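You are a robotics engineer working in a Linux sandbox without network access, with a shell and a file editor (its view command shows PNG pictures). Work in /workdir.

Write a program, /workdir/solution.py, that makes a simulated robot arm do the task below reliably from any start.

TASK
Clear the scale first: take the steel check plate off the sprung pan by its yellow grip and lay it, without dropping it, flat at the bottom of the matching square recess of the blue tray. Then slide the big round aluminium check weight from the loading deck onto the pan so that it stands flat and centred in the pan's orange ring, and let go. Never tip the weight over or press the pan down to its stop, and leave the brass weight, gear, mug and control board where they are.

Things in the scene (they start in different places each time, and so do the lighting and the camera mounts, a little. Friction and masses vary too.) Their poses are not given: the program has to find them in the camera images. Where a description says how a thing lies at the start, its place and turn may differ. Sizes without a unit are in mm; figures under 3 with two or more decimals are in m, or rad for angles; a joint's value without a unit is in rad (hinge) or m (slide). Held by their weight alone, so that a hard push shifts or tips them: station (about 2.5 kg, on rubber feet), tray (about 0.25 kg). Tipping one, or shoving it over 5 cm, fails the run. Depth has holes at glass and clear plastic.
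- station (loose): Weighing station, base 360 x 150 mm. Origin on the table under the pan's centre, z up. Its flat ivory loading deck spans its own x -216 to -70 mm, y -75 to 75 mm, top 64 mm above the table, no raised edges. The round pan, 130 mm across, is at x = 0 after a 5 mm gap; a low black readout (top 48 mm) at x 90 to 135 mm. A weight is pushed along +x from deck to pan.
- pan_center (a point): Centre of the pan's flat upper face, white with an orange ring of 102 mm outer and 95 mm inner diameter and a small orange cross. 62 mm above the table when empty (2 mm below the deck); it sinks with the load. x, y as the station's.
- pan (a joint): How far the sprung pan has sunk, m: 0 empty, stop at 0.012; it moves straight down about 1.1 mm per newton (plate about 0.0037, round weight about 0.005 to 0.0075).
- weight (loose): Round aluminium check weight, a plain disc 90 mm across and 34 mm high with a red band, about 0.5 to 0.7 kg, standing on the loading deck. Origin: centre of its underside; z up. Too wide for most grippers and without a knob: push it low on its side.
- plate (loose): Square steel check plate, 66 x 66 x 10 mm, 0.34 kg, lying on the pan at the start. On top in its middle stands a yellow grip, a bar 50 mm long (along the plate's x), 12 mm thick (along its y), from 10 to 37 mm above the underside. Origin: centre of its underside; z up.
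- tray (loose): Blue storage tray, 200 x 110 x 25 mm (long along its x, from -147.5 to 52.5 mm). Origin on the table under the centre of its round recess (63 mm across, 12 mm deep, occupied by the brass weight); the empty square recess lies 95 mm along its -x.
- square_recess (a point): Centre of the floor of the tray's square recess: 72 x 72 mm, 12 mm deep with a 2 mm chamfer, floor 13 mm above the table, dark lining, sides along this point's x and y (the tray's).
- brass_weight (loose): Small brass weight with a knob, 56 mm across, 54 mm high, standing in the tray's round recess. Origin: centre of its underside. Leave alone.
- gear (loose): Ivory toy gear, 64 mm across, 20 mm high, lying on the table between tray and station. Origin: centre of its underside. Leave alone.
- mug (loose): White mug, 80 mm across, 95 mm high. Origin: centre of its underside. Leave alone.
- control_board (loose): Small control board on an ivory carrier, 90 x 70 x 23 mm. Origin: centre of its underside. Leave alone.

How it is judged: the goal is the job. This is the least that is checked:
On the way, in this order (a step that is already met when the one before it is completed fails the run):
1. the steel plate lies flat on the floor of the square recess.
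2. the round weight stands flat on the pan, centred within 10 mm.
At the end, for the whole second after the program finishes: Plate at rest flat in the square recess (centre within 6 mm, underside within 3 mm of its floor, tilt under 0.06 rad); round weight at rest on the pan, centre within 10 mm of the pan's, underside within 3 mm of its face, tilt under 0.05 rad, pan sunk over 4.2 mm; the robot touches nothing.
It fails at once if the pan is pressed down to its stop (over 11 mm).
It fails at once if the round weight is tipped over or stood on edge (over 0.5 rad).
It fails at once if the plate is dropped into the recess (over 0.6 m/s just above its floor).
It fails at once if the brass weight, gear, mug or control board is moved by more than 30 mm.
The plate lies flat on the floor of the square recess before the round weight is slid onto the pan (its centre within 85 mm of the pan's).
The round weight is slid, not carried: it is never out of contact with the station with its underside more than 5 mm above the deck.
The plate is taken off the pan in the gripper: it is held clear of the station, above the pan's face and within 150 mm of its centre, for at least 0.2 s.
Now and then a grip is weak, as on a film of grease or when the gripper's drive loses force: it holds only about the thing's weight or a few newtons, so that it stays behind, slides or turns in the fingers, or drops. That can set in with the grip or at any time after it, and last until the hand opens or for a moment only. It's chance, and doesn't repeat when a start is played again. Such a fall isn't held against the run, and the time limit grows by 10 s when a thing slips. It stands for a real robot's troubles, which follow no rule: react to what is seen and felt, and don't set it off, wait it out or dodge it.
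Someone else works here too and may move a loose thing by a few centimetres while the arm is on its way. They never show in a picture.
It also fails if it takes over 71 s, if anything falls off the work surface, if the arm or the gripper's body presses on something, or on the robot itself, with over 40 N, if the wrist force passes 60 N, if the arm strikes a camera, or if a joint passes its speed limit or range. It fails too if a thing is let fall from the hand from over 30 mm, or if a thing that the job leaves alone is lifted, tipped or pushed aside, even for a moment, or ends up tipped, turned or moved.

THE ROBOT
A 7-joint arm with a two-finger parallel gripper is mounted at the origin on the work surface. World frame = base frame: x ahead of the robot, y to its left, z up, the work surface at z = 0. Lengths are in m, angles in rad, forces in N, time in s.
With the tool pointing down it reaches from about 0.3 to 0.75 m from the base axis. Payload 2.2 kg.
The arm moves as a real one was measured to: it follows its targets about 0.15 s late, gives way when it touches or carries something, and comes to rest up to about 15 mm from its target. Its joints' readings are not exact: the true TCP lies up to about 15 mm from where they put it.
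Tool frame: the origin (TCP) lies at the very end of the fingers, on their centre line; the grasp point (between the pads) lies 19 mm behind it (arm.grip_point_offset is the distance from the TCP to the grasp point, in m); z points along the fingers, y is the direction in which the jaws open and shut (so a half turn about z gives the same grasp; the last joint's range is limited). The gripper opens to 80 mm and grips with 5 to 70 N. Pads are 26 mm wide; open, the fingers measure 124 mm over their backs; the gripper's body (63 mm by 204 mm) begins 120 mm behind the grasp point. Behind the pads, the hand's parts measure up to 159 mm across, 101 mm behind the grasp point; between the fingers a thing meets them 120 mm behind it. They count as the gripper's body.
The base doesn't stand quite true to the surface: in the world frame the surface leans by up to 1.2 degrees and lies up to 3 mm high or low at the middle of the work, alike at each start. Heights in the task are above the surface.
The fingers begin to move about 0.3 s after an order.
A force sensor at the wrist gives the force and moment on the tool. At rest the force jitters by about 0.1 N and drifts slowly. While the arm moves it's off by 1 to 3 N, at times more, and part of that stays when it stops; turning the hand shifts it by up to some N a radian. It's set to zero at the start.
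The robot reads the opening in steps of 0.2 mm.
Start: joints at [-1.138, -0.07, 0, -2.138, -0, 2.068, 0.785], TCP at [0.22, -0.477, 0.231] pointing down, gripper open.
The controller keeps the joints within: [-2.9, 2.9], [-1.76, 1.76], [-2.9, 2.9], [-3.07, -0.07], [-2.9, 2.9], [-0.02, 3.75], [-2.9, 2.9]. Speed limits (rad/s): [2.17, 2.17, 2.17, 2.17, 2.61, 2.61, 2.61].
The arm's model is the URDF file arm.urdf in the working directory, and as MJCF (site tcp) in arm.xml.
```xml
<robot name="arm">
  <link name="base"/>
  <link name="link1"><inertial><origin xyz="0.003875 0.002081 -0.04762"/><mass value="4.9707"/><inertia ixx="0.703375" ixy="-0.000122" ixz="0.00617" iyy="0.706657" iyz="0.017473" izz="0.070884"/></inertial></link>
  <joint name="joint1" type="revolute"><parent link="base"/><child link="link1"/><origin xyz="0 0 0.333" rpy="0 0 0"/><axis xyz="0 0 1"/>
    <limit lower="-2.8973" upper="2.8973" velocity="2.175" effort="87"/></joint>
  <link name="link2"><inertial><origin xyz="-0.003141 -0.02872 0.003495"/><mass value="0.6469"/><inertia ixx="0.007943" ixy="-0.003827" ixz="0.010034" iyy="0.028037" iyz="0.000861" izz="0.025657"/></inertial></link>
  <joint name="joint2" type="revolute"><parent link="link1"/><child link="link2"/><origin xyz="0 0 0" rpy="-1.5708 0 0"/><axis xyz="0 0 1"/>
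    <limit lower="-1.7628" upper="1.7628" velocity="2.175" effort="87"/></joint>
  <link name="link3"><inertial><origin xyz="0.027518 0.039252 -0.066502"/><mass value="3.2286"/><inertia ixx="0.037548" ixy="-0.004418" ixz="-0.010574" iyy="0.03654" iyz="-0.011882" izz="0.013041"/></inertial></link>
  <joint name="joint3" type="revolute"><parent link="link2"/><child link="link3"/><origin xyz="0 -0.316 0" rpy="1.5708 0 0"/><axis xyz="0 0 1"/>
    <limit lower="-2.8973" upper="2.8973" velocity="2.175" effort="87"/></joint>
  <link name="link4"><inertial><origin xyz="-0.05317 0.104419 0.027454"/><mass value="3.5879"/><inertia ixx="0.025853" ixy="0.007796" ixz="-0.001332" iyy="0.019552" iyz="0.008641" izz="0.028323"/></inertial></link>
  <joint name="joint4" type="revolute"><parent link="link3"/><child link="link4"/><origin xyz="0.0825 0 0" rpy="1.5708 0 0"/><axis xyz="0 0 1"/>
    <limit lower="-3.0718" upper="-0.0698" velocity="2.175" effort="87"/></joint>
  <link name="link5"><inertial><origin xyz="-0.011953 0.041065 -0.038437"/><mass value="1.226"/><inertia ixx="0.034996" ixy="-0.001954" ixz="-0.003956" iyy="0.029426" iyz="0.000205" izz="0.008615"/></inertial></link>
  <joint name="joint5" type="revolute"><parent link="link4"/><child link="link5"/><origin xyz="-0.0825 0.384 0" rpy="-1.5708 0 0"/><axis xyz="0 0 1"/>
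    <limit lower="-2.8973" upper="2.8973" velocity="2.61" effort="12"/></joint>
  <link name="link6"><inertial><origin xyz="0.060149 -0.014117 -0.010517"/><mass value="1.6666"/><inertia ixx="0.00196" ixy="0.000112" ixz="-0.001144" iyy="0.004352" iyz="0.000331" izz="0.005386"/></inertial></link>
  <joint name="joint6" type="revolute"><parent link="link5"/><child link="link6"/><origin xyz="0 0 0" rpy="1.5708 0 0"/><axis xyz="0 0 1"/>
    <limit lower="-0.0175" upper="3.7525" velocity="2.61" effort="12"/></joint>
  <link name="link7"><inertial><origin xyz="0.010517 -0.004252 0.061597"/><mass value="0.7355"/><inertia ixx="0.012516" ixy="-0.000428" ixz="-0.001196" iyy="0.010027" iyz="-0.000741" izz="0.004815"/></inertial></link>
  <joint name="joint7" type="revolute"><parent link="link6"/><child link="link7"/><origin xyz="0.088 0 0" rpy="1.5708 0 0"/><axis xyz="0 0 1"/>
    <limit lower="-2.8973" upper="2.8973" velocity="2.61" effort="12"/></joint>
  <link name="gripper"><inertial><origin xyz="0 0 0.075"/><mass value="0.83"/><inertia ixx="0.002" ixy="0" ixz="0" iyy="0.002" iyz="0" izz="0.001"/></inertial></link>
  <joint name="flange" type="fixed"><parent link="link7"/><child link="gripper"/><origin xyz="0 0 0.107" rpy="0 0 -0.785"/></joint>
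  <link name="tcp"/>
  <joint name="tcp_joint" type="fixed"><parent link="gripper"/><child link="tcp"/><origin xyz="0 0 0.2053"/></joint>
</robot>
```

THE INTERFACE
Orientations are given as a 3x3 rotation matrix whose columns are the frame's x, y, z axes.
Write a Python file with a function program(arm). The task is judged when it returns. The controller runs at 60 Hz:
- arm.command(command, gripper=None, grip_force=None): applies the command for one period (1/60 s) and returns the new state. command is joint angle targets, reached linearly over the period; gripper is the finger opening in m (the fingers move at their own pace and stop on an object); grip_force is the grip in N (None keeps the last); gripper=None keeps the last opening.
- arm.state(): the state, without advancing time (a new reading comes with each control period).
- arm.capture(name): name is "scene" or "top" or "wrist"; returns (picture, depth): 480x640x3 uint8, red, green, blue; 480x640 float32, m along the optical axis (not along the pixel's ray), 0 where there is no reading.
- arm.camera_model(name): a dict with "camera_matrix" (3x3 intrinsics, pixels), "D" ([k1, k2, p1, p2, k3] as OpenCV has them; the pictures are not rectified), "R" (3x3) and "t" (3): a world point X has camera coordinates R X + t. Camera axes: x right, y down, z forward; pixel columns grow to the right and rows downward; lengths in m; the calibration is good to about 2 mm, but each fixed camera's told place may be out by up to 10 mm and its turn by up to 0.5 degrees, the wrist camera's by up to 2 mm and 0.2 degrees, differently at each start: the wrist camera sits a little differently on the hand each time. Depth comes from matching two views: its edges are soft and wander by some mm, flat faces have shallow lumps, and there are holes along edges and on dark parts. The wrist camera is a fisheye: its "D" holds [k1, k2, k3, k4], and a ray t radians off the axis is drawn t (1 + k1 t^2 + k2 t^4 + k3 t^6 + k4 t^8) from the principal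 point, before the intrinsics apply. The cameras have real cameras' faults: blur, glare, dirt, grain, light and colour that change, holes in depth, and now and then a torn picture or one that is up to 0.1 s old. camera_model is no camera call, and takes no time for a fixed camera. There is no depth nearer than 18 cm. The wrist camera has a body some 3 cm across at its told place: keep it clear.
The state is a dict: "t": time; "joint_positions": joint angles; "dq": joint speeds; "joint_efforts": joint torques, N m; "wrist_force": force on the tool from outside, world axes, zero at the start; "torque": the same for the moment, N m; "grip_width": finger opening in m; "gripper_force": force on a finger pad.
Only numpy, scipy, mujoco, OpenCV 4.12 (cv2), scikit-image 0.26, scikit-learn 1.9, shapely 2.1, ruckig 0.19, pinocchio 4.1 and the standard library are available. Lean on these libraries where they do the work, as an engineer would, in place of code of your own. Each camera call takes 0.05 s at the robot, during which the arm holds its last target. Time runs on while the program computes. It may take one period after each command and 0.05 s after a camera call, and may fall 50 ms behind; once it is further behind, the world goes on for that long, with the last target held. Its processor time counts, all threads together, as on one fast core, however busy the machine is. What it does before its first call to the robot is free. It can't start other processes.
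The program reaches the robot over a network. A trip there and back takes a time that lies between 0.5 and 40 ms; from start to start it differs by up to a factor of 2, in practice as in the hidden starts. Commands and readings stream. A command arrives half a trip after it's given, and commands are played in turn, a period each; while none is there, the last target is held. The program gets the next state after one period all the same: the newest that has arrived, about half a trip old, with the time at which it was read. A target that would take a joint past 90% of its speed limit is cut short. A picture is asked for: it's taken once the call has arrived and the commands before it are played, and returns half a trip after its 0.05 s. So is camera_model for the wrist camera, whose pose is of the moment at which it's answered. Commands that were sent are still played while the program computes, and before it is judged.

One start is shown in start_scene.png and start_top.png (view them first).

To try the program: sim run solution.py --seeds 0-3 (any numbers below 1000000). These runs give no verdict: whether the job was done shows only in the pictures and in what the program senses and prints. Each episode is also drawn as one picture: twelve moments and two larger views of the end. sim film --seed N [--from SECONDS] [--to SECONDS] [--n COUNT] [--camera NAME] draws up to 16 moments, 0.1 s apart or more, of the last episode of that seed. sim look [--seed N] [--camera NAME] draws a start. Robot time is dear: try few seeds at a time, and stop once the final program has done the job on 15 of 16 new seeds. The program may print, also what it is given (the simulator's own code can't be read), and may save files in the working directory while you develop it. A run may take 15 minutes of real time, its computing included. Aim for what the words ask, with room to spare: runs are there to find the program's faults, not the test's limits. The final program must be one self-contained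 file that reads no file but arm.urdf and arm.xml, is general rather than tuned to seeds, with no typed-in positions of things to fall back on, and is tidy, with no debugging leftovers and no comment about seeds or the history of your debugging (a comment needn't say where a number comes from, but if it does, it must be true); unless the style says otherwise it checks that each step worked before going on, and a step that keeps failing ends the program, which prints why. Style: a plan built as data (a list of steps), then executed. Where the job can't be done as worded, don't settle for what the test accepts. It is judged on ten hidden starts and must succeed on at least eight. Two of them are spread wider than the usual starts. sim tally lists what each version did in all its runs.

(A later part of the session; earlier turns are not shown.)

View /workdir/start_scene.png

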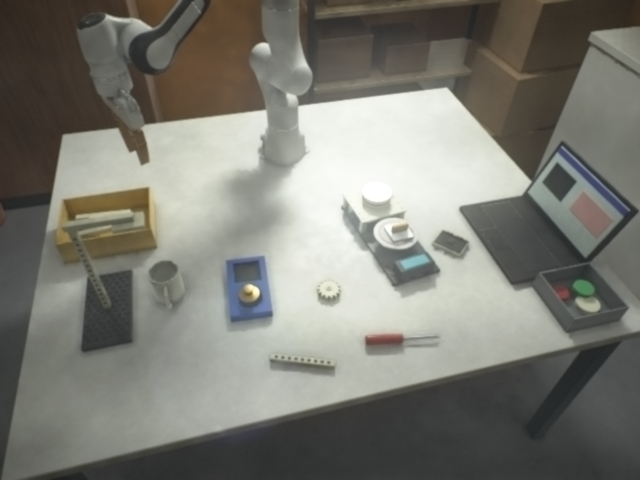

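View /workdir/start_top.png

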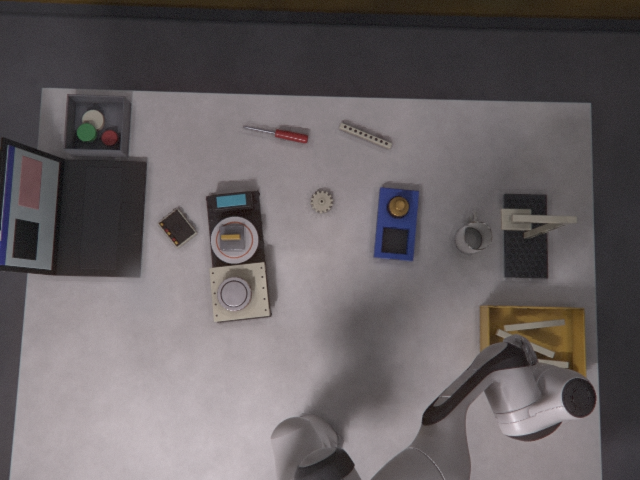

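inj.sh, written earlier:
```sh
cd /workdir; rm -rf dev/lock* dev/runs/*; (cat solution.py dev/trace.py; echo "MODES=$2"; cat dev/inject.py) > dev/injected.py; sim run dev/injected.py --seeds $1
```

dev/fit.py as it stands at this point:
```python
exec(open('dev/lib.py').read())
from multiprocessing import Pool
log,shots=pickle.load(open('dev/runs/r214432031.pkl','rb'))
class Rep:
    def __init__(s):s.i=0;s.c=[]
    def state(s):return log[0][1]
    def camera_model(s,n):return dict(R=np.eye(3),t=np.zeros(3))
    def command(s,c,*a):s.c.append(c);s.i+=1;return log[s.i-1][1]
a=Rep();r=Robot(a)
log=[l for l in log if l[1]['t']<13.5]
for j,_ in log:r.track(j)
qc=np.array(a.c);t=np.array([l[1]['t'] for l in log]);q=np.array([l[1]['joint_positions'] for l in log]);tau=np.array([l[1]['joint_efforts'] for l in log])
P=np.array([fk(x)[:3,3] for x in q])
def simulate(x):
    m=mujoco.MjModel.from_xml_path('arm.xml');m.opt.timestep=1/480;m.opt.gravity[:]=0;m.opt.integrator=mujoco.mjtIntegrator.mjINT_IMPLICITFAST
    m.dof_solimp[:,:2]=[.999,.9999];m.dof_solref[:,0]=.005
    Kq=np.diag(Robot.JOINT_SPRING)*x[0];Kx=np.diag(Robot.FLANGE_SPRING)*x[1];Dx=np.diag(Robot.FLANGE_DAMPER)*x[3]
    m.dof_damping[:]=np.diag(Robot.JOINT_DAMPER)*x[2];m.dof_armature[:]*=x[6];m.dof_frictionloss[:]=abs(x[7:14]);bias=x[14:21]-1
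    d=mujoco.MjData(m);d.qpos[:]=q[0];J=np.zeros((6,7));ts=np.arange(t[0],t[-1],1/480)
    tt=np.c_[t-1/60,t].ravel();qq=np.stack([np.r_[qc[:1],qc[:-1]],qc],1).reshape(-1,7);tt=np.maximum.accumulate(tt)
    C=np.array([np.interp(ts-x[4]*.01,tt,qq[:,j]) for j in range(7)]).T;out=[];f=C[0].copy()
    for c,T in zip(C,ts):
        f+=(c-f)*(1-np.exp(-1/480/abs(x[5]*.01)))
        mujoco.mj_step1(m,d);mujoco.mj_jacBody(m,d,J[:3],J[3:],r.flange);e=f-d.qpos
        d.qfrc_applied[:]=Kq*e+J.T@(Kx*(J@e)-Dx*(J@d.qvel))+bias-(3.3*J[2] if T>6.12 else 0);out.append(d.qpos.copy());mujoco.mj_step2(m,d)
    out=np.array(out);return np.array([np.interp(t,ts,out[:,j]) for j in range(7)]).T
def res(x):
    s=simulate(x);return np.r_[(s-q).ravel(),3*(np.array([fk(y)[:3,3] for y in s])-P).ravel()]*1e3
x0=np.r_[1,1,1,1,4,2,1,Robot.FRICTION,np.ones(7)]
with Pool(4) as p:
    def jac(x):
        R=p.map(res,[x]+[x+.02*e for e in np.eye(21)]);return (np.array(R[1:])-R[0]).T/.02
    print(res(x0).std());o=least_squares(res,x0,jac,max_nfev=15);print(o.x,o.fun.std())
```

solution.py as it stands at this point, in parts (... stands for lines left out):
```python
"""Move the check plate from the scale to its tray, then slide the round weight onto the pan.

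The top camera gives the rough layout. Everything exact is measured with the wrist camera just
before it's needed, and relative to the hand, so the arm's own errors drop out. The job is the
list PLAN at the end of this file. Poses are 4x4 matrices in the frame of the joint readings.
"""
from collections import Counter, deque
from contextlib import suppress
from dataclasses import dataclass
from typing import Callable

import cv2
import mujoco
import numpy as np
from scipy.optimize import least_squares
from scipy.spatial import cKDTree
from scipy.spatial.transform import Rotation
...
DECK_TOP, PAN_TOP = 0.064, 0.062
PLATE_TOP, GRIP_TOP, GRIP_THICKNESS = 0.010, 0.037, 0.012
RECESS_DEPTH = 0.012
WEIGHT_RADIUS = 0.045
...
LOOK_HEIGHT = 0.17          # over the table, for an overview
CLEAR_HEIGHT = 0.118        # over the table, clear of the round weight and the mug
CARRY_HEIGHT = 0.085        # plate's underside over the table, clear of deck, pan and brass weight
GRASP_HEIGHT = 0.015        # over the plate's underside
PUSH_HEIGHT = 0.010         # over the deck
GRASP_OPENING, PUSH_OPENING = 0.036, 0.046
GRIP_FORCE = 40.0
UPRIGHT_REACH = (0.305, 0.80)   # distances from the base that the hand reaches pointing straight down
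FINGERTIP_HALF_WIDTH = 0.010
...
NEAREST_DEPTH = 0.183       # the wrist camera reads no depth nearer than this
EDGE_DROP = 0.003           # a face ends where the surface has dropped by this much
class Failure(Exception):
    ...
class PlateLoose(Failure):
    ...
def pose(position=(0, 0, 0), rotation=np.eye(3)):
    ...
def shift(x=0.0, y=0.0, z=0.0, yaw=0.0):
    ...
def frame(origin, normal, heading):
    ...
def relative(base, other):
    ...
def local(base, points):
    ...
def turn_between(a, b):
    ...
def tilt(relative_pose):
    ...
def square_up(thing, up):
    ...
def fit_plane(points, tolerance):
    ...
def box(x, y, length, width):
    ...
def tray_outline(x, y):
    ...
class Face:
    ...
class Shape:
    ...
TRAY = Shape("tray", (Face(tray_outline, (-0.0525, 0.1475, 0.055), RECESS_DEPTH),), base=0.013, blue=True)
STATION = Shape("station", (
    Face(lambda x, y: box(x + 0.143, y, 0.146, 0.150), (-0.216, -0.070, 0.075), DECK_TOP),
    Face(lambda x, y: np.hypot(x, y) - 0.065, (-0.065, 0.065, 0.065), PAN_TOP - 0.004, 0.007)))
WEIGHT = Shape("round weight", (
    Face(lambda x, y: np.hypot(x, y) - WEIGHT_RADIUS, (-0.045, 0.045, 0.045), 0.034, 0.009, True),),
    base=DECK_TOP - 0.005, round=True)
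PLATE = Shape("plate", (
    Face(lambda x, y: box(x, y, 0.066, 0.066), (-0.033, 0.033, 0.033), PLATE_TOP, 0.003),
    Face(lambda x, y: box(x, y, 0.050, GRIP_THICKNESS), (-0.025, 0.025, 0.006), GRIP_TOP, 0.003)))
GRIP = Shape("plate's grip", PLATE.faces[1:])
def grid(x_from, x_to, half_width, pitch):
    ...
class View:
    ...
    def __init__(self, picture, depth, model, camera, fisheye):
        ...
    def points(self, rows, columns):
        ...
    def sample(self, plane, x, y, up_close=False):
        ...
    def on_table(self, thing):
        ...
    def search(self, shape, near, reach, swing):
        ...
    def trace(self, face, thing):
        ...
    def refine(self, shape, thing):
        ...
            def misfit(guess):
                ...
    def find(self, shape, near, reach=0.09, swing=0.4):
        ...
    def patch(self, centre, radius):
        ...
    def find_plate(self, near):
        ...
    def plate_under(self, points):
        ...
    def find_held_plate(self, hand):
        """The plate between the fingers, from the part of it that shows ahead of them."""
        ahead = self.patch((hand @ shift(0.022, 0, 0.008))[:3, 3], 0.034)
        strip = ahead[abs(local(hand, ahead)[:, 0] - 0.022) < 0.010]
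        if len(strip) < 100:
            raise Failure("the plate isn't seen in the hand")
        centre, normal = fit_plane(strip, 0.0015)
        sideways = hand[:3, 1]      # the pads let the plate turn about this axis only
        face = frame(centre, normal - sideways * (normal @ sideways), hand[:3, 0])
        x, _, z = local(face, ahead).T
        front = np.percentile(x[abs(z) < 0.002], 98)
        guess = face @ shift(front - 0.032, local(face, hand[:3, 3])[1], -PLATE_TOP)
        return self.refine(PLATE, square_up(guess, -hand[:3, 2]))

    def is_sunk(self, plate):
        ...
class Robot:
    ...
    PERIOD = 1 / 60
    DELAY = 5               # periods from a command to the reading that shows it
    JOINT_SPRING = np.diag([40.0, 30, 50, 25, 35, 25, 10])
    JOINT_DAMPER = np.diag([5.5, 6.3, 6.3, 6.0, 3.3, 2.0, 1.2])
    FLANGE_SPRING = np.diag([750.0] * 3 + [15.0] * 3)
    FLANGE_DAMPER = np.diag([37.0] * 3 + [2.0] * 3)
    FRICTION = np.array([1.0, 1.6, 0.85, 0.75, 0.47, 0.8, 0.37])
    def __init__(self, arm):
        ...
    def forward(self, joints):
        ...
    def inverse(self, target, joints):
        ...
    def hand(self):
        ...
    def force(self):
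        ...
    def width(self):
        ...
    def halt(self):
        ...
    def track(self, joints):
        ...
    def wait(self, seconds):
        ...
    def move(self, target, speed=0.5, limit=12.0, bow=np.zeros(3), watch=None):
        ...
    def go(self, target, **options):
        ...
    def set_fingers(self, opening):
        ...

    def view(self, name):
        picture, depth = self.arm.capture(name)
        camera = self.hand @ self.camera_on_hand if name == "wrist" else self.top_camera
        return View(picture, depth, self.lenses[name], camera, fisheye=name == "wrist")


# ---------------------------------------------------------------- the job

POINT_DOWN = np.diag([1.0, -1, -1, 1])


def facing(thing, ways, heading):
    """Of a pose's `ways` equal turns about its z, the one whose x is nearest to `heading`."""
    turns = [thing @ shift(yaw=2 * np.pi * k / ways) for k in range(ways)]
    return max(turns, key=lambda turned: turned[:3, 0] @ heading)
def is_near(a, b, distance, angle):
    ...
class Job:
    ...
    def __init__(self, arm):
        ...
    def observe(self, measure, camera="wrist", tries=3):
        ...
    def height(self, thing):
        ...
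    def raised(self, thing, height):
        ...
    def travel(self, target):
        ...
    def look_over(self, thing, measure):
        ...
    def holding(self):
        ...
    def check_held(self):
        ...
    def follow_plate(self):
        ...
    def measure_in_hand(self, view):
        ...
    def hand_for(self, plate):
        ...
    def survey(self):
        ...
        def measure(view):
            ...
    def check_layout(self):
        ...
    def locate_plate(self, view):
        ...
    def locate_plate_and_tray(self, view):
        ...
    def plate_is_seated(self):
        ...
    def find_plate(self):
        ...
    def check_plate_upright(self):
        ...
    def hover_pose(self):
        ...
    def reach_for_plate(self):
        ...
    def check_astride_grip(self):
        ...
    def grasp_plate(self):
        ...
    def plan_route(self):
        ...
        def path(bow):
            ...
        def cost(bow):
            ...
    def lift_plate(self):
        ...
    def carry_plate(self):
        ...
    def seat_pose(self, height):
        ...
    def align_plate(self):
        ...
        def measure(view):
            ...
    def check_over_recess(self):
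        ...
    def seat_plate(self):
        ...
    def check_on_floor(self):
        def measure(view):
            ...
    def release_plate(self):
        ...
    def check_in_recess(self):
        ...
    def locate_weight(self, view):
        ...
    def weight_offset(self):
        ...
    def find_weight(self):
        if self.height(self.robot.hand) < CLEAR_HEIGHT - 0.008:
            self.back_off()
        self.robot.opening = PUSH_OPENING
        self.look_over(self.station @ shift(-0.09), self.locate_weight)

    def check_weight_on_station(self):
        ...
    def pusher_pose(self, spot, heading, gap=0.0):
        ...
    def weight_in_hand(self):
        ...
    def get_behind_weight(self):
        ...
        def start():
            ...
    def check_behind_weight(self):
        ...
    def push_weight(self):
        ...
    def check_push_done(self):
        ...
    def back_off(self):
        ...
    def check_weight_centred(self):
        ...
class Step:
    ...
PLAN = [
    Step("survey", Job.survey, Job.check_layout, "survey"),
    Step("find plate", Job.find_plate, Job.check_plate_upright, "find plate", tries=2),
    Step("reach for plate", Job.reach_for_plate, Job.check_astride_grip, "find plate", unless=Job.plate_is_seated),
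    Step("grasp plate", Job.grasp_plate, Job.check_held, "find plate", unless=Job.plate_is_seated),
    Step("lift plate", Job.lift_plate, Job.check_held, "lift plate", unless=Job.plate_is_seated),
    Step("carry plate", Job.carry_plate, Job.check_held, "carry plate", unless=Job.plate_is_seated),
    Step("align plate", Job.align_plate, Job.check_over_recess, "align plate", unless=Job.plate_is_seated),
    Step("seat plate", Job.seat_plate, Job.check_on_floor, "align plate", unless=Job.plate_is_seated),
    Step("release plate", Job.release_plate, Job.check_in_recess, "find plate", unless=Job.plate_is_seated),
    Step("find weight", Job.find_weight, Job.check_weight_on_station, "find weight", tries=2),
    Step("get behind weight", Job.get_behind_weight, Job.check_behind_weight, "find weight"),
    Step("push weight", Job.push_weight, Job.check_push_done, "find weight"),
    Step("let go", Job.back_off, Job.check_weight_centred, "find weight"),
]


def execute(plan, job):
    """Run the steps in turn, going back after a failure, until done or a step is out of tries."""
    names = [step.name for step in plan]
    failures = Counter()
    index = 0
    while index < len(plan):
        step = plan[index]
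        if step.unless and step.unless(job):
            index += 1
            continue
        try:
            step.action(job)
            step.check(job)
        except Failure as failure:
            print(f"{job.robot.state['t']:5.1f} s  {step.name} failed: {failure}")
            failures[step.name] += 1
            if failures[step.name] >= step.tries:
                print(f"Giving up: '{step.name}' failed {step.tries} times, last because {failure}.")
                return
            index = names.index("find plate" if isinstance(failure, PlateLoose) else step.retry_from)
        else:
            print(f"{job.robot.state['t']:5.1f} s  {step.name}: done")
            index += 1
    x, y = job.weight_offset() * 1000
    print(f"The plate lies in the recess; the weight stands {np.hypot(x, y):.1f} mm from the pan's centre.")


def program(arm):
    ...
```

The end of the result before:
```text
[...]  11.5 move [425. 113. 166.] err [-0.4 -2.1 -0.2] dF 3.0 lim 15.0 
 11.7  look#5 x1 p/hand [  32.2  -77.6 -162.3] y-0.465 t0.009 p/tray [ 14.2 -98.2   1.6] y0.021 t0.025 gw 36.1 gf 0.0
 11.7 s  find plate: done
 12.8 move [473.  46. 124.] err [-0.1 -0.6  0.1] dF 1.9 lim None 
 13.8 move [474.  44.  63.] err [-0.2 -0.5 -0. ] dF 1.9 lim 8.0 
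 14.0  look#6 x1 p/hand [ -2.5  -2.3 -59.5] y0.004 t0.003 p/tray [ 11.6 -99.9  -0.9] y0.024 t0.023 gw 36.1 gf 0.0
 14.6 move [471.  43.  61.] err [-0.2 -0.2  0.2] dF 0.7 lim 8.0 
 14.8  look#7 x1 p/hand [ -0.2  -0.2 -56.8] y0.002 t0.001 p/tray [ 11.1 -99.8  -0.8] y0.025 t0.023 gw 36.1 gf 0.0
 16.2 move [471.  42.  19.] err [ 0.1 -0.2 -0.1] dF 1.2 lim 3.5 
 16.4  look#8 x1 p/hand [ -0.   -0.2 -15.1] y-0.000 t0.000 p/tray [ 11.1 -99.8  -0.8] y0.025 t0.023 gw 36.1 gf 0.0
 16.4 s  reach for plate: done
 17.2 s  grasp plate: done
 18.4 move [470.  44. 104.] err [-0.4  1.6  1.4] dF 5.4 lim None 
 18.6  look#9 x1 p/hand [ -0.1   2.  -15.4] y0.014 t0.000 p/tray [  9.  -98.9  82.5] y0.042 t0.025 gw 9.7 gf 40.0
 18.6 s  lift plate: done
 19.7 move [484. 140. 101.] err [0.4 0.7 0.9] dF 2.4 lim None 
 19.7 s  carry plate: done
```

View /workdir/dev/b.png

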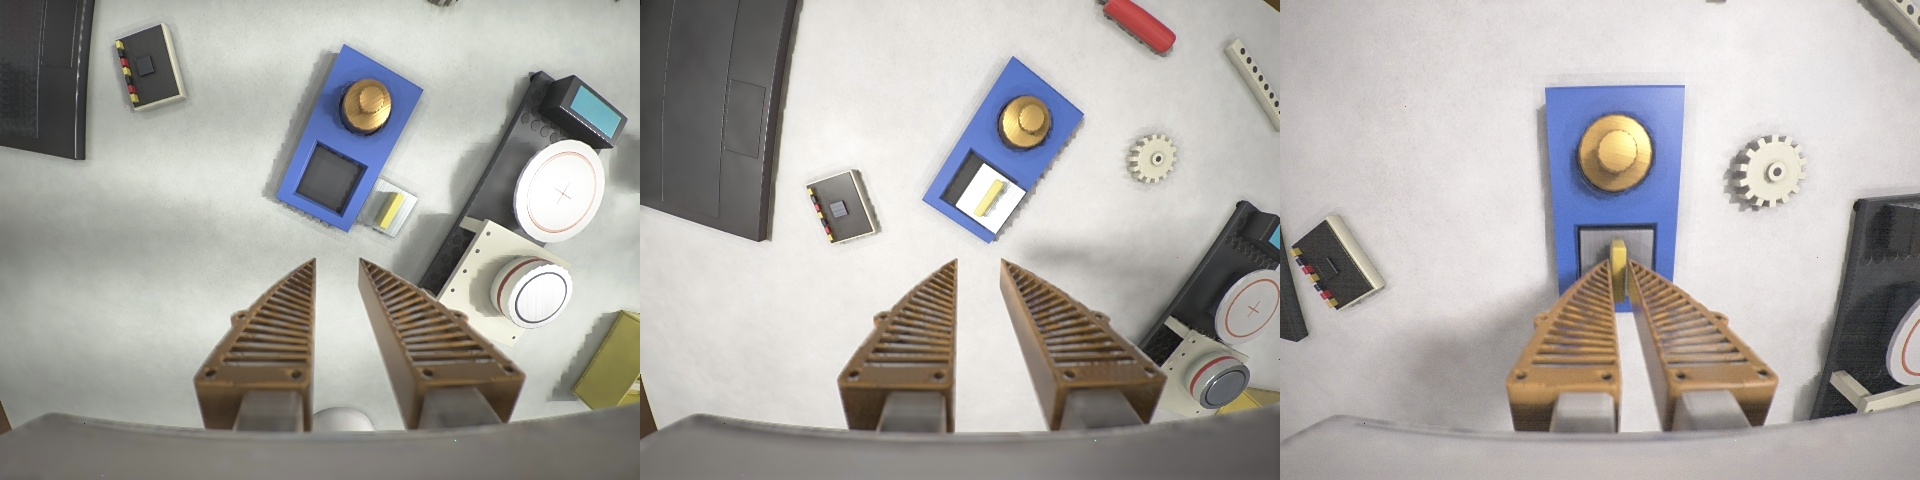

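```bash
cd /workdir; python3 - <<'E'
exec(open('dev/ed.py').read())
sub('dev/job.py',('''        self.look_over(self.station @ shift(-0.09), self.locate_weight)
''','''        between = (-0.09, 0) if self.weight is None else 0.6 * self.weight_offset()
        self.look_over(self.station @ shift(*between), self.locate_weight)
'''))
E
cat dev/head.py dev/vision.py dev/motion.py dev/job.py > solution.py
sh dev/inj.sh 16-19 "[('lift plate',1,22,.014),('carry plate',22,20,.02),('carry plate',30,20,.02),('lean',.15)]" | grep -v ': done'
```

```text
seed 16: ran (21.4 s, 0.18 s of it while the program computed)
  peaks (forces smoothed over 0.04 s; joint_speed as a share of its limit): {'wrist_N': 3.93, 'joint_speed': 0.42}
  printed:
    MODE ('carry plate', 22, 20, 0.02)
      9.6 s  carry plate failed: the plate isn't between the fingers
     15.5 s  find plate failed: the plate isn't seen lying grip up
     19.9 s  find plate failed: the plate isn't seen lying grip up
    Giving up: 'find plate' failed 2 times, last because the plate isn't seen lying grip up.
    dev/runs/r215239522
seed 17: ran (47.57 s, 0.28 s of it while the program computed)
  peaks (forces smoothed over 0.04 s; joint_speed as a share of its limit): {'wrist_N': 5.56, 'joint_speed': 0.56}
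  printed:
    MODE ('carry plate', 30, 20, 0.02)
     11.9 s  carry plate failed: the plate isn't between the fingers
    The plate lies in the recess; the weight stands 0.6 mm from the pan's centre.
    dev/runs/r215262836
seed 18: ran (39.5 s, 0.27 s of it while the program computed)
  peaks (forces smoothed over 0.04 s; joint_speed as a share of its limit): {'wrist_N': 6.83, 'joint_speed': 0.43}
  printed:
    MODE ('lift plate', 1, 22, 0.014)
      7.4 s  lift plate failed: the plate slipped in the fingers
    The plate lies in the recess; the weight stands 0.4 mm from the pan's centre.
    dev/runs/r215258209
seed 19: ran (30.98 s, 0.23 s of it while the program computed)
  peaks (forces smoothed over 0.04 s; joint_speed as a share of its limit): {'wrist_N': 5.93, 'joint_speed': 0.45}
  printed:
    MODE ('lean', 0.15)
    The plate lies in the recess; the weight stands 1.3 mm from the pan's centre.
    dev/runs/r215245861
seed 16 drawn, picture: /workdir/pics/film_34_16.png
seed 17 drawn, picture: /workdir/pics/film_34_17.png
seed 18 drawn, picture: /workdir/pics/film_34_18.png
seed 19 drawn, picture: /workdir/pics/film_34_19.png
4 run
```

```bash
cd /workdir; sed -n '/reach for plate: done/,/lift plate: done/p' dev/runs/r215258209.txt; sed -n '/find weight: done/,$p' dev/runs/r215245861.txt; sed -n '/lift plate: done/,/carry plate: done/p' dev/runs/r215262836.txt;  python3 - <<'E'
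exec(open('dev/lib.py').read())
S=load('9522')[1];S2=load('2836')[1]
sheet([S[4],S[5],S[7],S[9],S2[5],S2[6]],range(6),crop=False)
E
```

View /workdir/dev/b.png

```text
  5.2 s  reach for plate: done
  6.0 s  grasp plate: done
  6.7 move [ 585. -243.  106.] err [-1.   0.6 -0.7] dF 4.4 lim None 
  7.4  look#6 x3 p/hand [  1.5   2.1 -41.7] y-0.002 t0.003 p/tray [ 123.2 -314.    58.4] y-0.001 t0.033 gw 0.5 gf 0.0
  7.4 s  lift plate failed: the plate slipped in the fingers
  9.1 move [ 583. -243.  124.] err [1.1 0.3 0.3] dF 1.2 lim None 
 10.1 move [ 529. -216.  175.] err [0.1 0.3 0.3] dF 2.1 lim 15.0 
 10.3  look#7 x1 p/hand [  60.5   -0.4 -109.9] y0.460 t0.002 p/tray [ 123.5 -315.2   59.5] y0.003 t0.033 gw 36.1 gf 0.0
 10.3 s  find plate: done
 11.3 move [ 585. -242.  123.] err [0.3 0.1 0.1] dF 3.2 lim 15.0 
 11.6  look#8 x1 p/hand [ -1.4  -0.1 -57.9] y-0.012 t0.001 p/tray [ 122.3 -315.4   58.4] y-0.008 t0.033 gw 36.1 gf 0.0
 13.0 move [ 584. -244.   80.] err [ 0.3 -0.7 -0.1] dF 1.3 lim 3.5 
 13.2  look#9 x1 p/hand [ -0.3  -0.7 -15.1] y0.001 t0.003 p/tray [ 122.3 -315.4   58.4] y-0.008 t0.033 gw 36.1 gf 0.0
 13.2 s  reach for plate: done
 14.0 s  grasp plate: done
 14.8 move [ 584. -243.  106.] err [-0.7  0.5  1.2] dF 4.7 lim None 
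 15.0  look#10 x1 p/hand [  0.2   1.8 -15.1] y0.001 t0.000 p/tray [ 121.7 -312.7   83.2] y-0.007 t0.031 gw 9.7 gf 40.0
 15.0 s  lift plate: done
 18.3 s  find weight: done
 19.3 move [468. -87. 123.] err [ 0.1 -0.1 -0. ] dF 2.1 lim 15.0 
 19.5  look#11 x1 w/hand [ 69.4   1.9 -44. ] y0.150 t0.150 w/st [-124.7   18.8   64.4] hand/st z 118.2 gw 46.0 gf 0.0
 20.7 move [469. -87.  79.] err [-0.1 -0.2 -0.1] dF 1.8 lim 5.0 
 20.9  look#12 x1 w/hand [62.6  0.5 -6.4] y0.153 t0.150 w/st [-125.5   18.5   58.8] hand/st z 74.4 gw 46.0 gf 0.0
 20.9 s  get behind weight: done
 22.8 move [ 531. -112.   80.] err [-2.5 -0.3 -0.6] dF 5.5 lim 14.0 
 23.0  look#13 x1 w/hand [52.1  1.8 -9.5] y0.152 t0.157 w/st [-73.1  15.   58.8] hand/st z 76.4 gw 46.0 gf 2.3
 25.6 move [ 580. -131.   79.] err [ 0.5  0.2 -0.1] dF 5.2 lim 14.0 
 25.8  look#14 x1 w/hand [56.1  3.3 -8.2] y0.198 t0.149 w/st [-14.8   6.8  58.8] hand/st z 75.2 gw 46.0 gf 0.9
 26.7 move [ 593. -142.   78.] err [ 0.2 -0.1 -0.2] dF 1.2 lim 14.0 
 26.9  look#15 x1 w/hand [56.1  3.2 -7.5] y0.213 t0.150 w/st [ 0.4  0.5 58.8] hand/st z 74.6 gw 46.0 gf 0.9
 26.9 s  push weight: done
 27.6 move [ 583. -136.   82.] err [ 0.3 -0.1 -0.1] dF 2.5 lim None 
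 28.4 move [ 583. -135.  122.] err [ 0.5 -0.1  0.1] dF 1.3 lim None 
 29.3 move [ 585. -144.  174.] err [-0.5 -1.2 -0. ] dF 2.4 lim 15.0 
 29.5  look#16 x1 w/hand [  59.    -2.6 -113.3] y0.008 t0.008 w/st [-1.   0.8 55.2] hand/st z 168.6 gw 46.0 gf 0.0
 29.5 s  let go: done
The plate lies in the recess; the weight stands 1.3 mm from the pan's centre.
  9.7 s  lift plate: done
 11.9 move [ 543. -159.  105.] err [ 0.1  0.3 -0.8] dF 5.7 lim None 
 11.9 s  carry plate failed: the plate isn't between the fingers
 13.6 move [ 543. -159.  127.] err [-0.6  0.4  0.1] dF 1.1 lim None 
 14.8 move [487. -18. 175.] err [-0.4 -1.   0.1] dF 2.5 lim 15.0 
 15.0  look#6 x1 p/hand [  67.    89.9 -171. ] y1.162 t0.019 p/tray [ 31.3 222.9  -2.2] y1.056 t0.034 gw 36.1 gf 0.0
 15.0 s  find plate: done
 16.7 move [560.  71. 121.] err [ 0.6 -0.3  0. ] dF 2.8 lim None 
 17.7 move [561.  69.  60.] err [ 0.2 -0.  -0.1] dF 1.8 lim 8.0 
 17.9  look#7 x1 p/hand [  3.7   3.  -57.3] y-0.004 t0.008 p/tray [ 30.6 227.9  -2.6] y1.051 t0.032 gw 36.1 gf 0.0
 18.4 move [559.  73.  60.] err [-1.   0.7 -0.1] dF 1.0 lim 8.0 
 18.6  look#8 x1 p/hand [  1.5   1.2 -56.9] y-0.020 t0.006 p/tray [ 30.5 228.1  -2.4] y1.035 t0.032 gw 36.1 gf 0.0
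 20.1 move [560.  72.  18.] err [-0.3  0.3 -0.1] dF 1.5 lim 3.5 
 20.3  look#9 x1 p/hand [  0.3   0.3 -15.1] y-0.001 t0.002 p/tray [ 30.5 228.1  -2.4] y1.035 t0.032 gw 36.1 gf 0.0
 20.3 s  reach for plate: done
 21.1 s  grasp plate: done
 22.2 move [559.  74. 103.] err [-0.3 -0.5  0.9] dF 5.5 lim None 
 22.4  look#10 x1 p/hand [  2.    2.8 -15.5] y-0.004 t0.000 p/tray [ 26.3 232.1  81.2] y1.032 t0.032 gw 9.2 gf 40.0
 22.4 s  lift plate: done
 24.0 move [ 542. -159.  105.] err [ 0.2 -0.2  0.2] dF 4.2 lim None 
 24.0 s  carry plate: done
```

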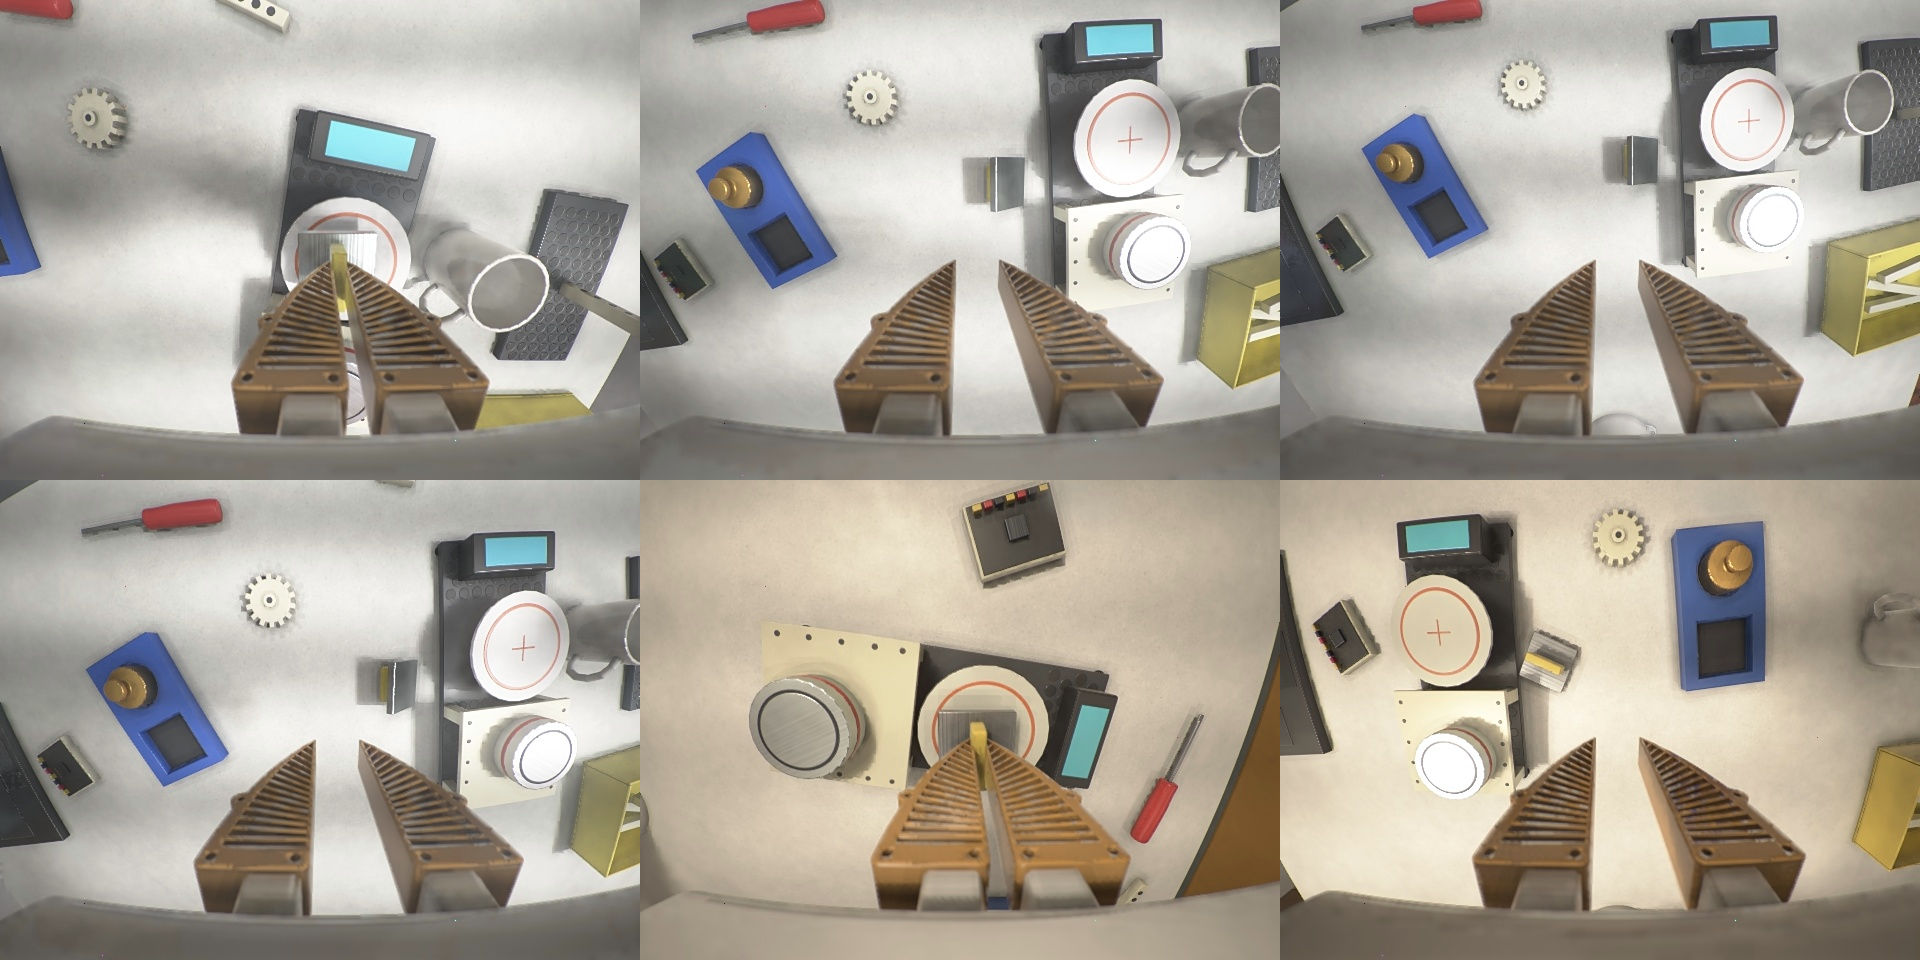

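```bash
cd /workdir; head -14 dev/runs/r215262836.txt; python3 - <<'E'
exec(open('dev/ed.py').read())
sub('dev/vision.py',('''turn about this axis only
''','''turn about this axis only
        if abs(normal @ sideways) > 0.3:
            raise Failure("what is seen ahead of the fingers isn't the plate")
'''),
('''        return self.refine(PLATE, square_up(guess, -hand''','''        return self.refine(PLATE, square_up(guess, -hand'''))
s=open('dev/job.py').read()
i=s.index('PLAN = [');j=s.index('def execute')
s=s[:i]+'''def plate_step(name, action, check, retry_from):
    """A step that isn't needed once the plate lies in the recess."""
    return Step(name, action, check, retry_from, unless=Job.plate_is_seated)


PLAN = [
    Step("survey", Job.survey, Job.check_layout, "survey"),
    Step("find plate", Job.find_plate, Job.check_plate_upright, "find plate", tries=2),
    plate_step("reach for plate", Job.reach_for_plate, Job.check_astride_grip, "find plate"),
    plate_step("grasp plate", Job.grasp_plate, Job.check_held, "find plate"),
    plate_step("lift plate", Job.lift_plate, Job.check_held, "lift plate"),
    plate_step("carry plate", Job.carry_plate, Job.check_held, "carry plate"),
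    plate_step("align plate", Job.align_plate, Job.check_over_recess, "align plate"),
    plate_step("seat plate", Job.seat_plate, Job.check_on_floor, "align plate"),
    plate_step("release plate", Job.release_plate, Job.check_in_recess, "find plate"),
    Step("find weight", Job.find_weight, Job.check_weight_on_station, "find weight", tries=2),
    Step("get behind weight", Job.get_behind_weight, Job.check_behind_weight, "find weight"),
    Step("push weight", Job.push_weight, Job.check_push_done, "find weight"),
    Step("let go", Job.back_off, Job.check_weight_centred, "find weight"),
]


'''+s[j:]
open('dev/job.py','w').write(s)
sub('dev/job.py',('''    """Run the steps in turn, going back after a failure, until done or a step is out of tries."""''',
'''    """Run the steps in turn until done or a step is out of tries.

    A failure goes back to the step's `retry_from`, a loose plate always to "find plate".
    """'''),
('''    x, y = job.weight_offset() * 1000
''','''    miss = np.linalg.norm(job.weight_offset())
'''),('{np.hypot(x, y):.1f}','{miss * 1000:.1f}'),
('# ---------------------------------------------------------------- the job\n\nPOINT_DOWN = np.diag([1.0, -1, -1, 1])','# ---------------------------------------------------------------- the job\n\nPOINT_DOWN = np.diag([1.0, -1, -1, 1])      # turns an upright pose into the hand\'s'))
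sub('dev/head.py',('at the end of this file','near the end of this file'))
E
cat dev/head.py dev/vision.py dev/motion.py dev/job.py > solution.py; awk 'length>118{print FNR": "length}' solution.py; sed -n 1,50p solution.py; sed -n '/- the job/,/the round weight$/p' solution.py
```

```text
  0.2 s  survey: done
  3.1 move [527. 173. 162.] err [-0.2 -0.4  0.1] dF 5.3 lim 15.0 
  3.3  look#1 x1 p/hand [ 78.7 -11.7 -98.7] y1.344 t0.036 p/tray [ 80.1 338.   58.2] y1.599 t0.035 gw 36.1 gf 0.0
  3.3 s  find plate: done
  5.3 move [603. 187. 118.] err [ 0.4 -0.2 -0.1] dF 2.6 lim 15.0 
  5.5  look#2 x1 p/hand [ -2.3   3.  -58.6] y0.006 t0.002 p/tray [ 77.  335.9  56.6] y1.604 t0.035 gw 36.1 gf 0.0
  6.1 move [600. 184. 117.] err [-0.4 -0.1  0. ] dF 1.1 lim 15.0 
  6.3  look#3 x1 p/hand [  0.8   0.1 -57. ] y0.003 t0.001 p/tray [ 76.9 336.3  56.5] y1.607 t0.034 gw 36.1 gf 0.0
  7.7 move [601. 183.  75.] err [ 0.4 -0.  -0.1] dF 1.1 lim 3.5 
  7.9  look#4 x1 p/hand [ -0.4  -0.  -15.1] y0.002 t0.000 p/tray [ 76.9 336.3  56.5] y1.607 t0.034 gw 36.1 gf 0.0
  7.9 s  reach for plate: done
  8.7 s  grasp plate: done
  9.4 move [600. 184. 102.] err [-1.3 -0.3  1.2] dF 5.1 lim None 
  9.7  look#5 x1 p/hand [  1.4   2.7 -15.4] y0.008 t0.000 p/tray [ 73.2 336.8  81.5] y1.616 t0.034 gw 9.2 gf 40.0
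"""Move the check plate from the scale to its tray, then slide the round weight onto the pan.

The top camera gives the rough layout. Everything exact is measured with the wrist camera just
before it's needed, and relative to the hand, so the arm's own errors drop out. The job is the
list PLAN near the end of this file. Poses are 4x4 matrices in the frame of the joint readings.
"""
from collections import Counter, deque
from contextlib import suppress
from dataclasses import dataclass
from typing import Callable

import cv2
import mujoco
import numpy as np
from scipy.optimize import least_squares
from scipy.spatial import cKDTree
from scipy.spatial.transform import Rotation

cv2.setNumThreads(1)

# The things, m.
DECK_TOP, PAN_TOP = 0.064, 0.062
PLATE_TOP, GRIP_TOP, GRIP_THICKNESS = 0.010, 0.037, 0.012
RECESS_DEPTH = 0.012
WEIGHT_RADIUS = 0.045

# How they are handled, m and N. Heights are of the fingertips unless said otherwise.
LOOK_HEIGHT = 0.17          # over the table, for an overview
CLEAR_HEIGHT = 0.118        # over the table, clear of the round weight and the mug
CARRY_HEIGHT = 0.085        # plate's underside over the table, clear of deck, pan and brass weight
GRASP_HEIGHT = 0.015        # over the plate's underside
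PUSH_HEIGHT = 0.010         # over the deck
GRASP_OPENING, PUSH_OPENING = 0.036, 0.046
GRIP_FORCE = 40.0
UPRIGHT_REACH = (0.305, 0.80)   # distances from the base that the hand reaches pointing straight down
FINGERTIP_HALF_WIDTH = 0.010

# Depth pictures, m.
NEAREST_DEPTH = 0.183       # the wrist camera reads no depth nearer than this
EDGE_DROP = 0.003           # a face ends where the surface has dropped by this much


class Failure(Exception):
    """A step didn't do what it should."""


class PlateLoose(Failure):
    """The plate isn't in the hand, or in the recess, and has to be picked up again."""


# ---------------------------------------------------------------- the job

POINT_DOWN = np.diag([1.0, -1, -1, 1])      # turns an upright pose into the hand's


def facing(thing, ways, heading):
    """Of a pose's `ways` equal turns about its z, the one whose x is nearest to `heading`."""
    turns = [thing @ shift(yaw=2 * np.pi * k / ways) for k in range(ways)]
    return max(turns, key=lambda turned: turned[:3, 0] @ heading)


def is_near(a, b, distance, angle):
    return np.linalg.norm(a[:3, 3] - b[:3, 3]) < distance and np.linalg.norm(turn_between(a, b)) < angle


class Job:
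    """What is known of the scene, and the actions and checks that the plan is made of."""

    def __init__(self, arm):
        self.robot = Robot(arm)
        self.station = self.tray = self.plate = self.weight = None
        self.view = None            # the newest picture
        self.layout = None          # the top camera's picture
        self.surroundings = None    # the wrist camera's picture from over the plate
        self.in_hand = None         # the plate's pose in the hand's frame
        self.bow = None             # how the plate's way to the tray is bent
        self.seated = False         # the plate was last seen flat in the recess
        self.backwards = False      # the push is made with the side of the hand away from the camera
        # Where the weight's centre is, ahead and aside in the hand's frame, while it's pushed.
        self.contact = np.array([FINGERTIP_HALF_WIDTH + np.sqrt(WEIGHT_RADIUS ** 2 - PUSH_OPENING ** 2 / 4), 0])

    # ---- helpers

    def observe(self, measure, camera="wrist", tries=3):
        """Measure something in a fresh picture taken at rest; a bad picture is taken again."""
        for remaining in reversed(range(tries)):
            self.robot.wait(0.2)
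            try:
                self.view = self.robot.view(camera)
                return measure(self.view)
            except Failure:
                if not remaining:
                    raise

    def height(self, thing):
        return local(self.view.table, thing[:3, 3])[2]

    def raised(self, thing, height):
        """The pose lifted to at least `height` over the table."""
        return pose(self.view.table[:3, 2] * max(0, height - self.height(thing))) @ thing

    def travel(self, target):
        """Take the empty hand to a pose, over the top of everything."""
        hand = self.robot.hand
        if np.linalg.norm(target[:2, 3] - hand[:2, 3]) > 0.012 or not is_near(hand, target, np.inf, 0.2):
            if self.height(hand) < CLEAR_HEIGHT - 0.008:
                self.robot.go(self.raised(hand, CLEAR_HEIGHT))
            if self.height(target) < CLEAR_HEIGHT - 0.008:
                self.robot.go(self.raised(target, CLEAR_HEIGHT))
        self.robot.go(target, limit=8.0 if self.height(target) < CLEAR_HEIGHT - 0.008 else 15.0)

    def look_over(self, thing, measure):
        """Measure with the wrist camera above a place; failing that, from other viewpoints."""
        spot = frame(self.view.on_table(thing)[:3, 3], self.view.table[:3, 2], thing[:3, 3])
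        inwards = -np.sign(spot[1, 3])
        viewpoints = [(-0.06, 0, LOOK_HEIGHT), (-0.09, 0, LOOK_HEIGHT + 0.05), (-0.03, 0.05 * inwards, LOOK_HEIGHT)]
        for viewpoint in viewpoints:
            self.travel(spot @ shift(*viewpoint) @ POINT_DOWN)
            try:
                return self.observe(measure, tries=2)
            except Failure:
                if viewpoint is viewpoints[-1]:
                    raise

    def holding(self):
        return abs(self.robot.width - GRIP_THICKNESS) < 0.005

    def check_held(self):
        if not self.holding():
            raise PlateLoose("the plate isn't between the fingers")

    def follow_plate(self):
        """While the plate is held, keep note of where it is, to know where to look if it falls."""
        if self.holding():
            self.plate = self.robot.hand @ self.in_hand

    def measure_in_hand(self, view):
        self.check_held()
        self.plate = view.find_held_plate(self.robot.hand)
        self.in_hand = relative(self.robot.hand, self.plate)

    def hand_for(self, plate):
        """The hand's pose that puts the held plate at a pose."""
        return plate @ np.linalg.inv(self.in_hand)

    # ---- the layout

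    def survey(self):
        """Search all that the arm can reach in front of it for the station and the tray."""
        def measure(view):
            middle = shift(np.mean(UPRIGHT_REACH))
            self.station, self.tray = (view.search(shape, middle, 0.45, np.pi) for shape in (STATION, TRAY))
        self.observe(measure, camera="top")
        self.layout = self.view
        self.plate = self.station @ shift(z=PAN_TOP)

    def check_layout(self):
        for shape, thing in ((STATION, self.station), (TRAY, self.tray)):
            if not UPRIGHT_REACH[0] < np.hypot(*thing[:2, 3]) < UPRIGHT_REACH[1]:
                raise Failure(f"the {shape.name} is out of reach")

    # ---- the plate

    def locate_plate(self, view):
        self.plate = facing(view.find_plate(self.plate), 2, self.robot.hand[:3, 0])

    def locate_plate_and_tray(self, view):
        """The plate and, if it lies at the tray, whether it lies flat in the recess."""
        self.locate_plate(view)
        if np.linalg.norm(local(self.tray, self.plate[:3, 3])) < 0.08:
            self.tray = view.find(TRAY, self.tray)
        lies = relative(self.tray, self.plate)
        self.seated = np.hypot(*lies[:2, 3]) < 0.006 and abs(lies[2, 3]) < 0.0025 and tilt(lies) < 0.055

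    def plate_is_seated(self):
        return self.seated

    def find_plate(self):
        if self.robot.width < GRIP_THICKNESS + 0.005:
            self.robot.set_fingers(GRASP_OPENING)
        self.robot.opening = GRASP_OPENING
        self.look_over(self.plate, self.locate_plate_and_tray)
        self.surroundings = self.view

    def check_plate_upright(self):
        if tilt(relative(self.view.table, self.plate)) > 0.75:
            raise Failure("the plate leans too steeply to be taken by its grip")

    def hover_pose(self):
        return self.plate @ shift(z=GRIP_TOP + 0.020) @ POINT_DOWN

    def reach_for_plate(self):
        """Centre the hand over the grip by sight, then lower the fingers on both sides of it."""
        for _ in range(4):
            self.travel(self.hover_pose())
            self.observe(self.locate_plate)
            if is_near(self.robot.hand, self.hover_pose(), 0.004, 0.06):
                break
        self.robot.go(self.plate @ shift(z=GRASP_HEIGHT) @ POINT_DOWN, speed=0.06, limit=3.5)

    def check_astride_grip(self):
        self.plate = self.observe(lambda view: self.plate if view.is_sunk(self.plate)
                                  else view.refine(PLATE, self.plate))
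        if not is_near(self.robot.hand, self.plate @ shift(z=GRASP_HEIGHT) @ POINT_DOWN, 0.006, 0.1):
            raise Failure("the fingers aren't on both sides of the grip")

    def grasp_plate(self):
        self.robot.set_fingers(0.0)
        self.in_hand = relative(self.robot.hand, self.plate)

    def plan_route(self):
        """Height and bow of a low, short arc to the recess, away from the things to be left alone."""
        views = (self.layout, self.surroundings)
        points = np.vstack([view.cloud for view in views])
        heights = np.concatenate([local(view.table, view.cloud)[:, 2] for view in views])
        start, way = self.plate[:2, 3], self.tray[:2, 3] - self.plate[:2, 3]
        on_station, on_tray = local(self.station, points).T, local(self.tray, points).T
        standing = (heights > 0.010) & (heights < 0.13) & (np.hypot(*on_station[:2]) > 0.065)
        standing &= np.linalg.norm(points[:, :2] - start, axis=1) > 0.05
        tall = standing & (heights > CARRY_HEIGHT - 0.008)
        own = np.minimum(box(on_station[0] + 0.04, on_station[1], 0.40, 0.19), box(*on_tray[:2], 0.14, 0.15)) < 0
        avoid = cKDTree(points[tall | (standing & ~own), :2])
        u = np.linspace(0, 1, 30)[:, None]

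        def path(bow):
            return start + u * way + 4 * u * (1 - u) * bow

        def cost(bow):
            nearness = np.maximum(0, 0.085 - avoid.query(path(bow))[0])
            return 0.1 * np.linalg.norm(bow) + nearness.mean() + nearness[3:-3].max()

        bow = min((share * np.array([-way[1], way[0]]) for share in np.linspace(-0.4, 0.4, 17)), key=cost)
        passed = cKDTree(path(bow)).query(points[tall, :2])[0] < 0.07
        top = np.sort(heights[tall][passed])[-3] if passed.sum() >= 3 else 0
        return max(CARRY_HEIGHT, top + 0.018), np.append(bow, 0)

    def lift_plate(self):
        """Lift the plate; if it slides or turns in the fingers, set it back where it lay."""
        height, self.bow = self.plan_route()
        lay, gripped = self.plate, self.in_hand
        clear = self.view.on_table(lay) @ shift(z=max(height, self.height(lay) + 0.022))
        self.robot.go(self.hand_for(clear), speed=0.15)
        self.check_held()
        try:
            self.observe(self.measure_in_hand)
            slid = abs(self.in_hand[2, 3] - gripped[2, 3])
            firm = slid < 0.003 and is_near(gripped, self.in_hand, 0.009, 0.15)
        except Failure:
            firm = False
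        if not firm:
            if self.holding():
                self.robot.move(self.hand_for(lay), speed=0.05, limit=4.5)
            self.plate = lay
            raise PlateLoose("the plate slipped in the fingers")

    def carry_plate(self):
        """Keep level by the top camera's table, which is truer over a long way than the wrist's."""
        height = local(self.layout.table, self.plate[:3, 3])[2]
        above = self.layout.on_table(facing(self.tray, 4, self.tray[:3, 3])) @ shift(z=height)
        self.robot.go(self.hand_for(above), speed=0.35, bow=self.bow, watch=self.follow_plate)

    def seat_pose(self, height):
        """The plate's pose `height` over the recess floor, at the quarter turn nearest to its own."""
        return facing(self.tray, 4, self.plate[:3, 0]) @ shift(z=height)

    def align_plate(self):
        """Bring the plate just over the recess, measuring both in the same picture."""
        def measure(view):
            self.measure_in_hand(view)
            self.tray = view.find(TRAY, self.tray)

        hover = RECESS_DEPTH + 0.007
        if local(self.tray, self.plate[:3, 3])[2] < hover - 0.004:
            self.robot.go(self.hand_for(self.raised(self.plate, self.height(self.tray) + hover + 0.02)))
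        for _ in range(5):
            self.observe(measure)
            offset = local(self.tray, self.plate[:3, 3])
            if np.hypot(*offset[:2]) < 0.0015 and is_near(self.plate, self.seat_pose(hover), 0.004, 0.03):
                return
            if np.hypot(*offset[:2]) > 0.022:
                self.robot.go(self.hand_for(self.raised(self.plate, CARRY_HEIGHT)), watch=self.follow_plate)
                self.robot.go(self.hand_for(self.raised(self.seat_pose(0), CARRY_HEIGHT)), watch=self.follow_plate)
            self.robot.go(self.hand_for(self.seat_pose(hover)), speed=0.15, limit=7.0, watch=self.follow_plate)
        self.observe(measure)

    def check_over_recess(self):
        self.check_held()
        if np.hypot(*local(self.tray, self.plate[:3, 3])[:2]) > 0.003:
            raise Failure("the plate isn't over the recess")

    def seat_plate(self):
        """Lower the plate until the floor takes its weight."""
        self.robot.move(self.hand_for(self.seat_pose(-0.004)), speed=0.03, limit=4.5)
        self.robot.halt()
        self.follow_plate()

    def check_on_floor(self):
        def measure(view):
            self.tray = view.find(TRAY, self.tray, reach=0.03, swing=0.1)
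            error, _ = view.trace(PLATE.faces[0], self.plate)
            if error is None:
                raise Failure("the plate isn't seen in the hand")
            return local(self.tray, self.plate[:3, 3])[2] + error
        self.check_held()
        gap = self.observe(measure)
        if gap > 0.002:
            raise Failure(f"the plate stopped {gap * 1000:.0f} mm over the floor")

    def release_plate(self):
        self.robot.set_fingers(GRASP_OPENING)
        self.robot.go(self.raised(self.robot.hand, self.height(self.tray) + 0.045))

    def check_in_recess(self):
        self.look_over(self.plate, self.locate_plate_and_tray)
        if not self.seated:
            raise PlateLoose("the plate doesn't lie flat in the recess")

    # ---- the round weight
```

```bash
cd /workdir; sed -i 's/# the wrist camera reads no depth nearer than this/# from about here inwards the wrist camera reads no depth/' dev/head.py; cat dev/head.py dev/vision.py dev/motion.py dev/job.py > solution.py; sim run solution.py --seeds 100-107 | tee dev/final1.txt | grep -v ': done'
```

```text
seed 100: ran (33.37 s, 0.09 s of it while the program computed)
  peaks (forces smoothed over 0.04 s; joint_speed as a share of its limit): {'wrist_N': 5.36, 'joint_speed': 0.64}
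  printed:
    The plate lies in the recess; the weight stands 1.3 mm from the pan's centre.
seed 101: ran (38.0 s, 0.08 s of it while the program computed)
  peaks (forces smoothed over 0.04 s; joint_speed as a share of its limit): {'wrist_N': 6.32, 'joint_speed': 0.43}
  printed:
      6.7 s  lift plate failed: the plate isn't between the fingers
    The plate lies in the recess; the weight stands 0.8 mm from the pan's centre.
seed 102: ran (32.49 s, 0.08 s of it while the program computed)
  peaks (forces smoothed over 0.04 s; joint_speed as a share of its limit): {'wrist_N': 5.53, 'joint_speed': 0.61}
  printed:
    The plate lies in the recess; the weight stands 0.6 mm from the pan's centre.
seed 103: ran (32.47 s, 0.08 s of it while the program computed)
  peaks (forces smoothed over 0.04 s; joint_speed as a share of its limit): {'wrist_N': 7.06, 'joint_speed': 0.47}
  printed:
    The plate lies in the recess; the weight stands 0.6 mm from the pan's centre.
seed 104: ran (32.46 s)
  peaks (forces smoothed over 0.04 s; joint_speed as a share of its limit): {'wrist_N': 6.41, 'joint_speed': 0.6}
  printed:
    The plate lies in the recess; the weight stands 1.0 mm from the pan's centre.
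seed 105: ran (34.56 s, 0.09 s of it while the program computed)
  peaks (forces smoothed over 0.04 s; joint_speed as a share of its limit): {'wrist_N': 6.94, 'joint_speed': 0.54}
  printed:
    The plate lies in the recess; the weight stands 1.5 mm from the pan's centre.
seed 106: ran (31.26 s, 0.08 s of it while the program computed)
  peaks (forces smoothed over 0.04 s; joint_speed as a share of its limit): {'wrist_N': 7.77, 'joint_speed': 0.66}
  printed:
    The plate lies in the recess; the weight stands 0.4 mm from the pan's centre.
seed 107: ran (31.69 s, 0.08 s of it while the program computed)
  peaks (forces smoothed over 0.04 s; joint_speed as a share of its limit): {'wrist_N': 4.96, 'joint_speed': 0.55}
  printed:
    The plate lies in the recess; the weight stands 1.0 mm from the pan's centre.
seed 100 drawn, picture: /workdir/pics/film_42_100.png
seed 101 drawn, picture: /workdir/pics/film_42_101.png
seed 102 drawn, picture: /workdir/pics/film_42_102.png
seed 103 drawn, picture: /workdir/pics/film_42_103.png
seed 104 drawn, picture: /workdir/pics/film_42_104.png
seed 105 drawn, picture: /workdir/pics/film_42_105.png
seed 106 drawn, picture: /workdir/pics/film_42_106.png
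seed 107 drawn, picture: /workdir/pics/film_42_107.png
8 run
```

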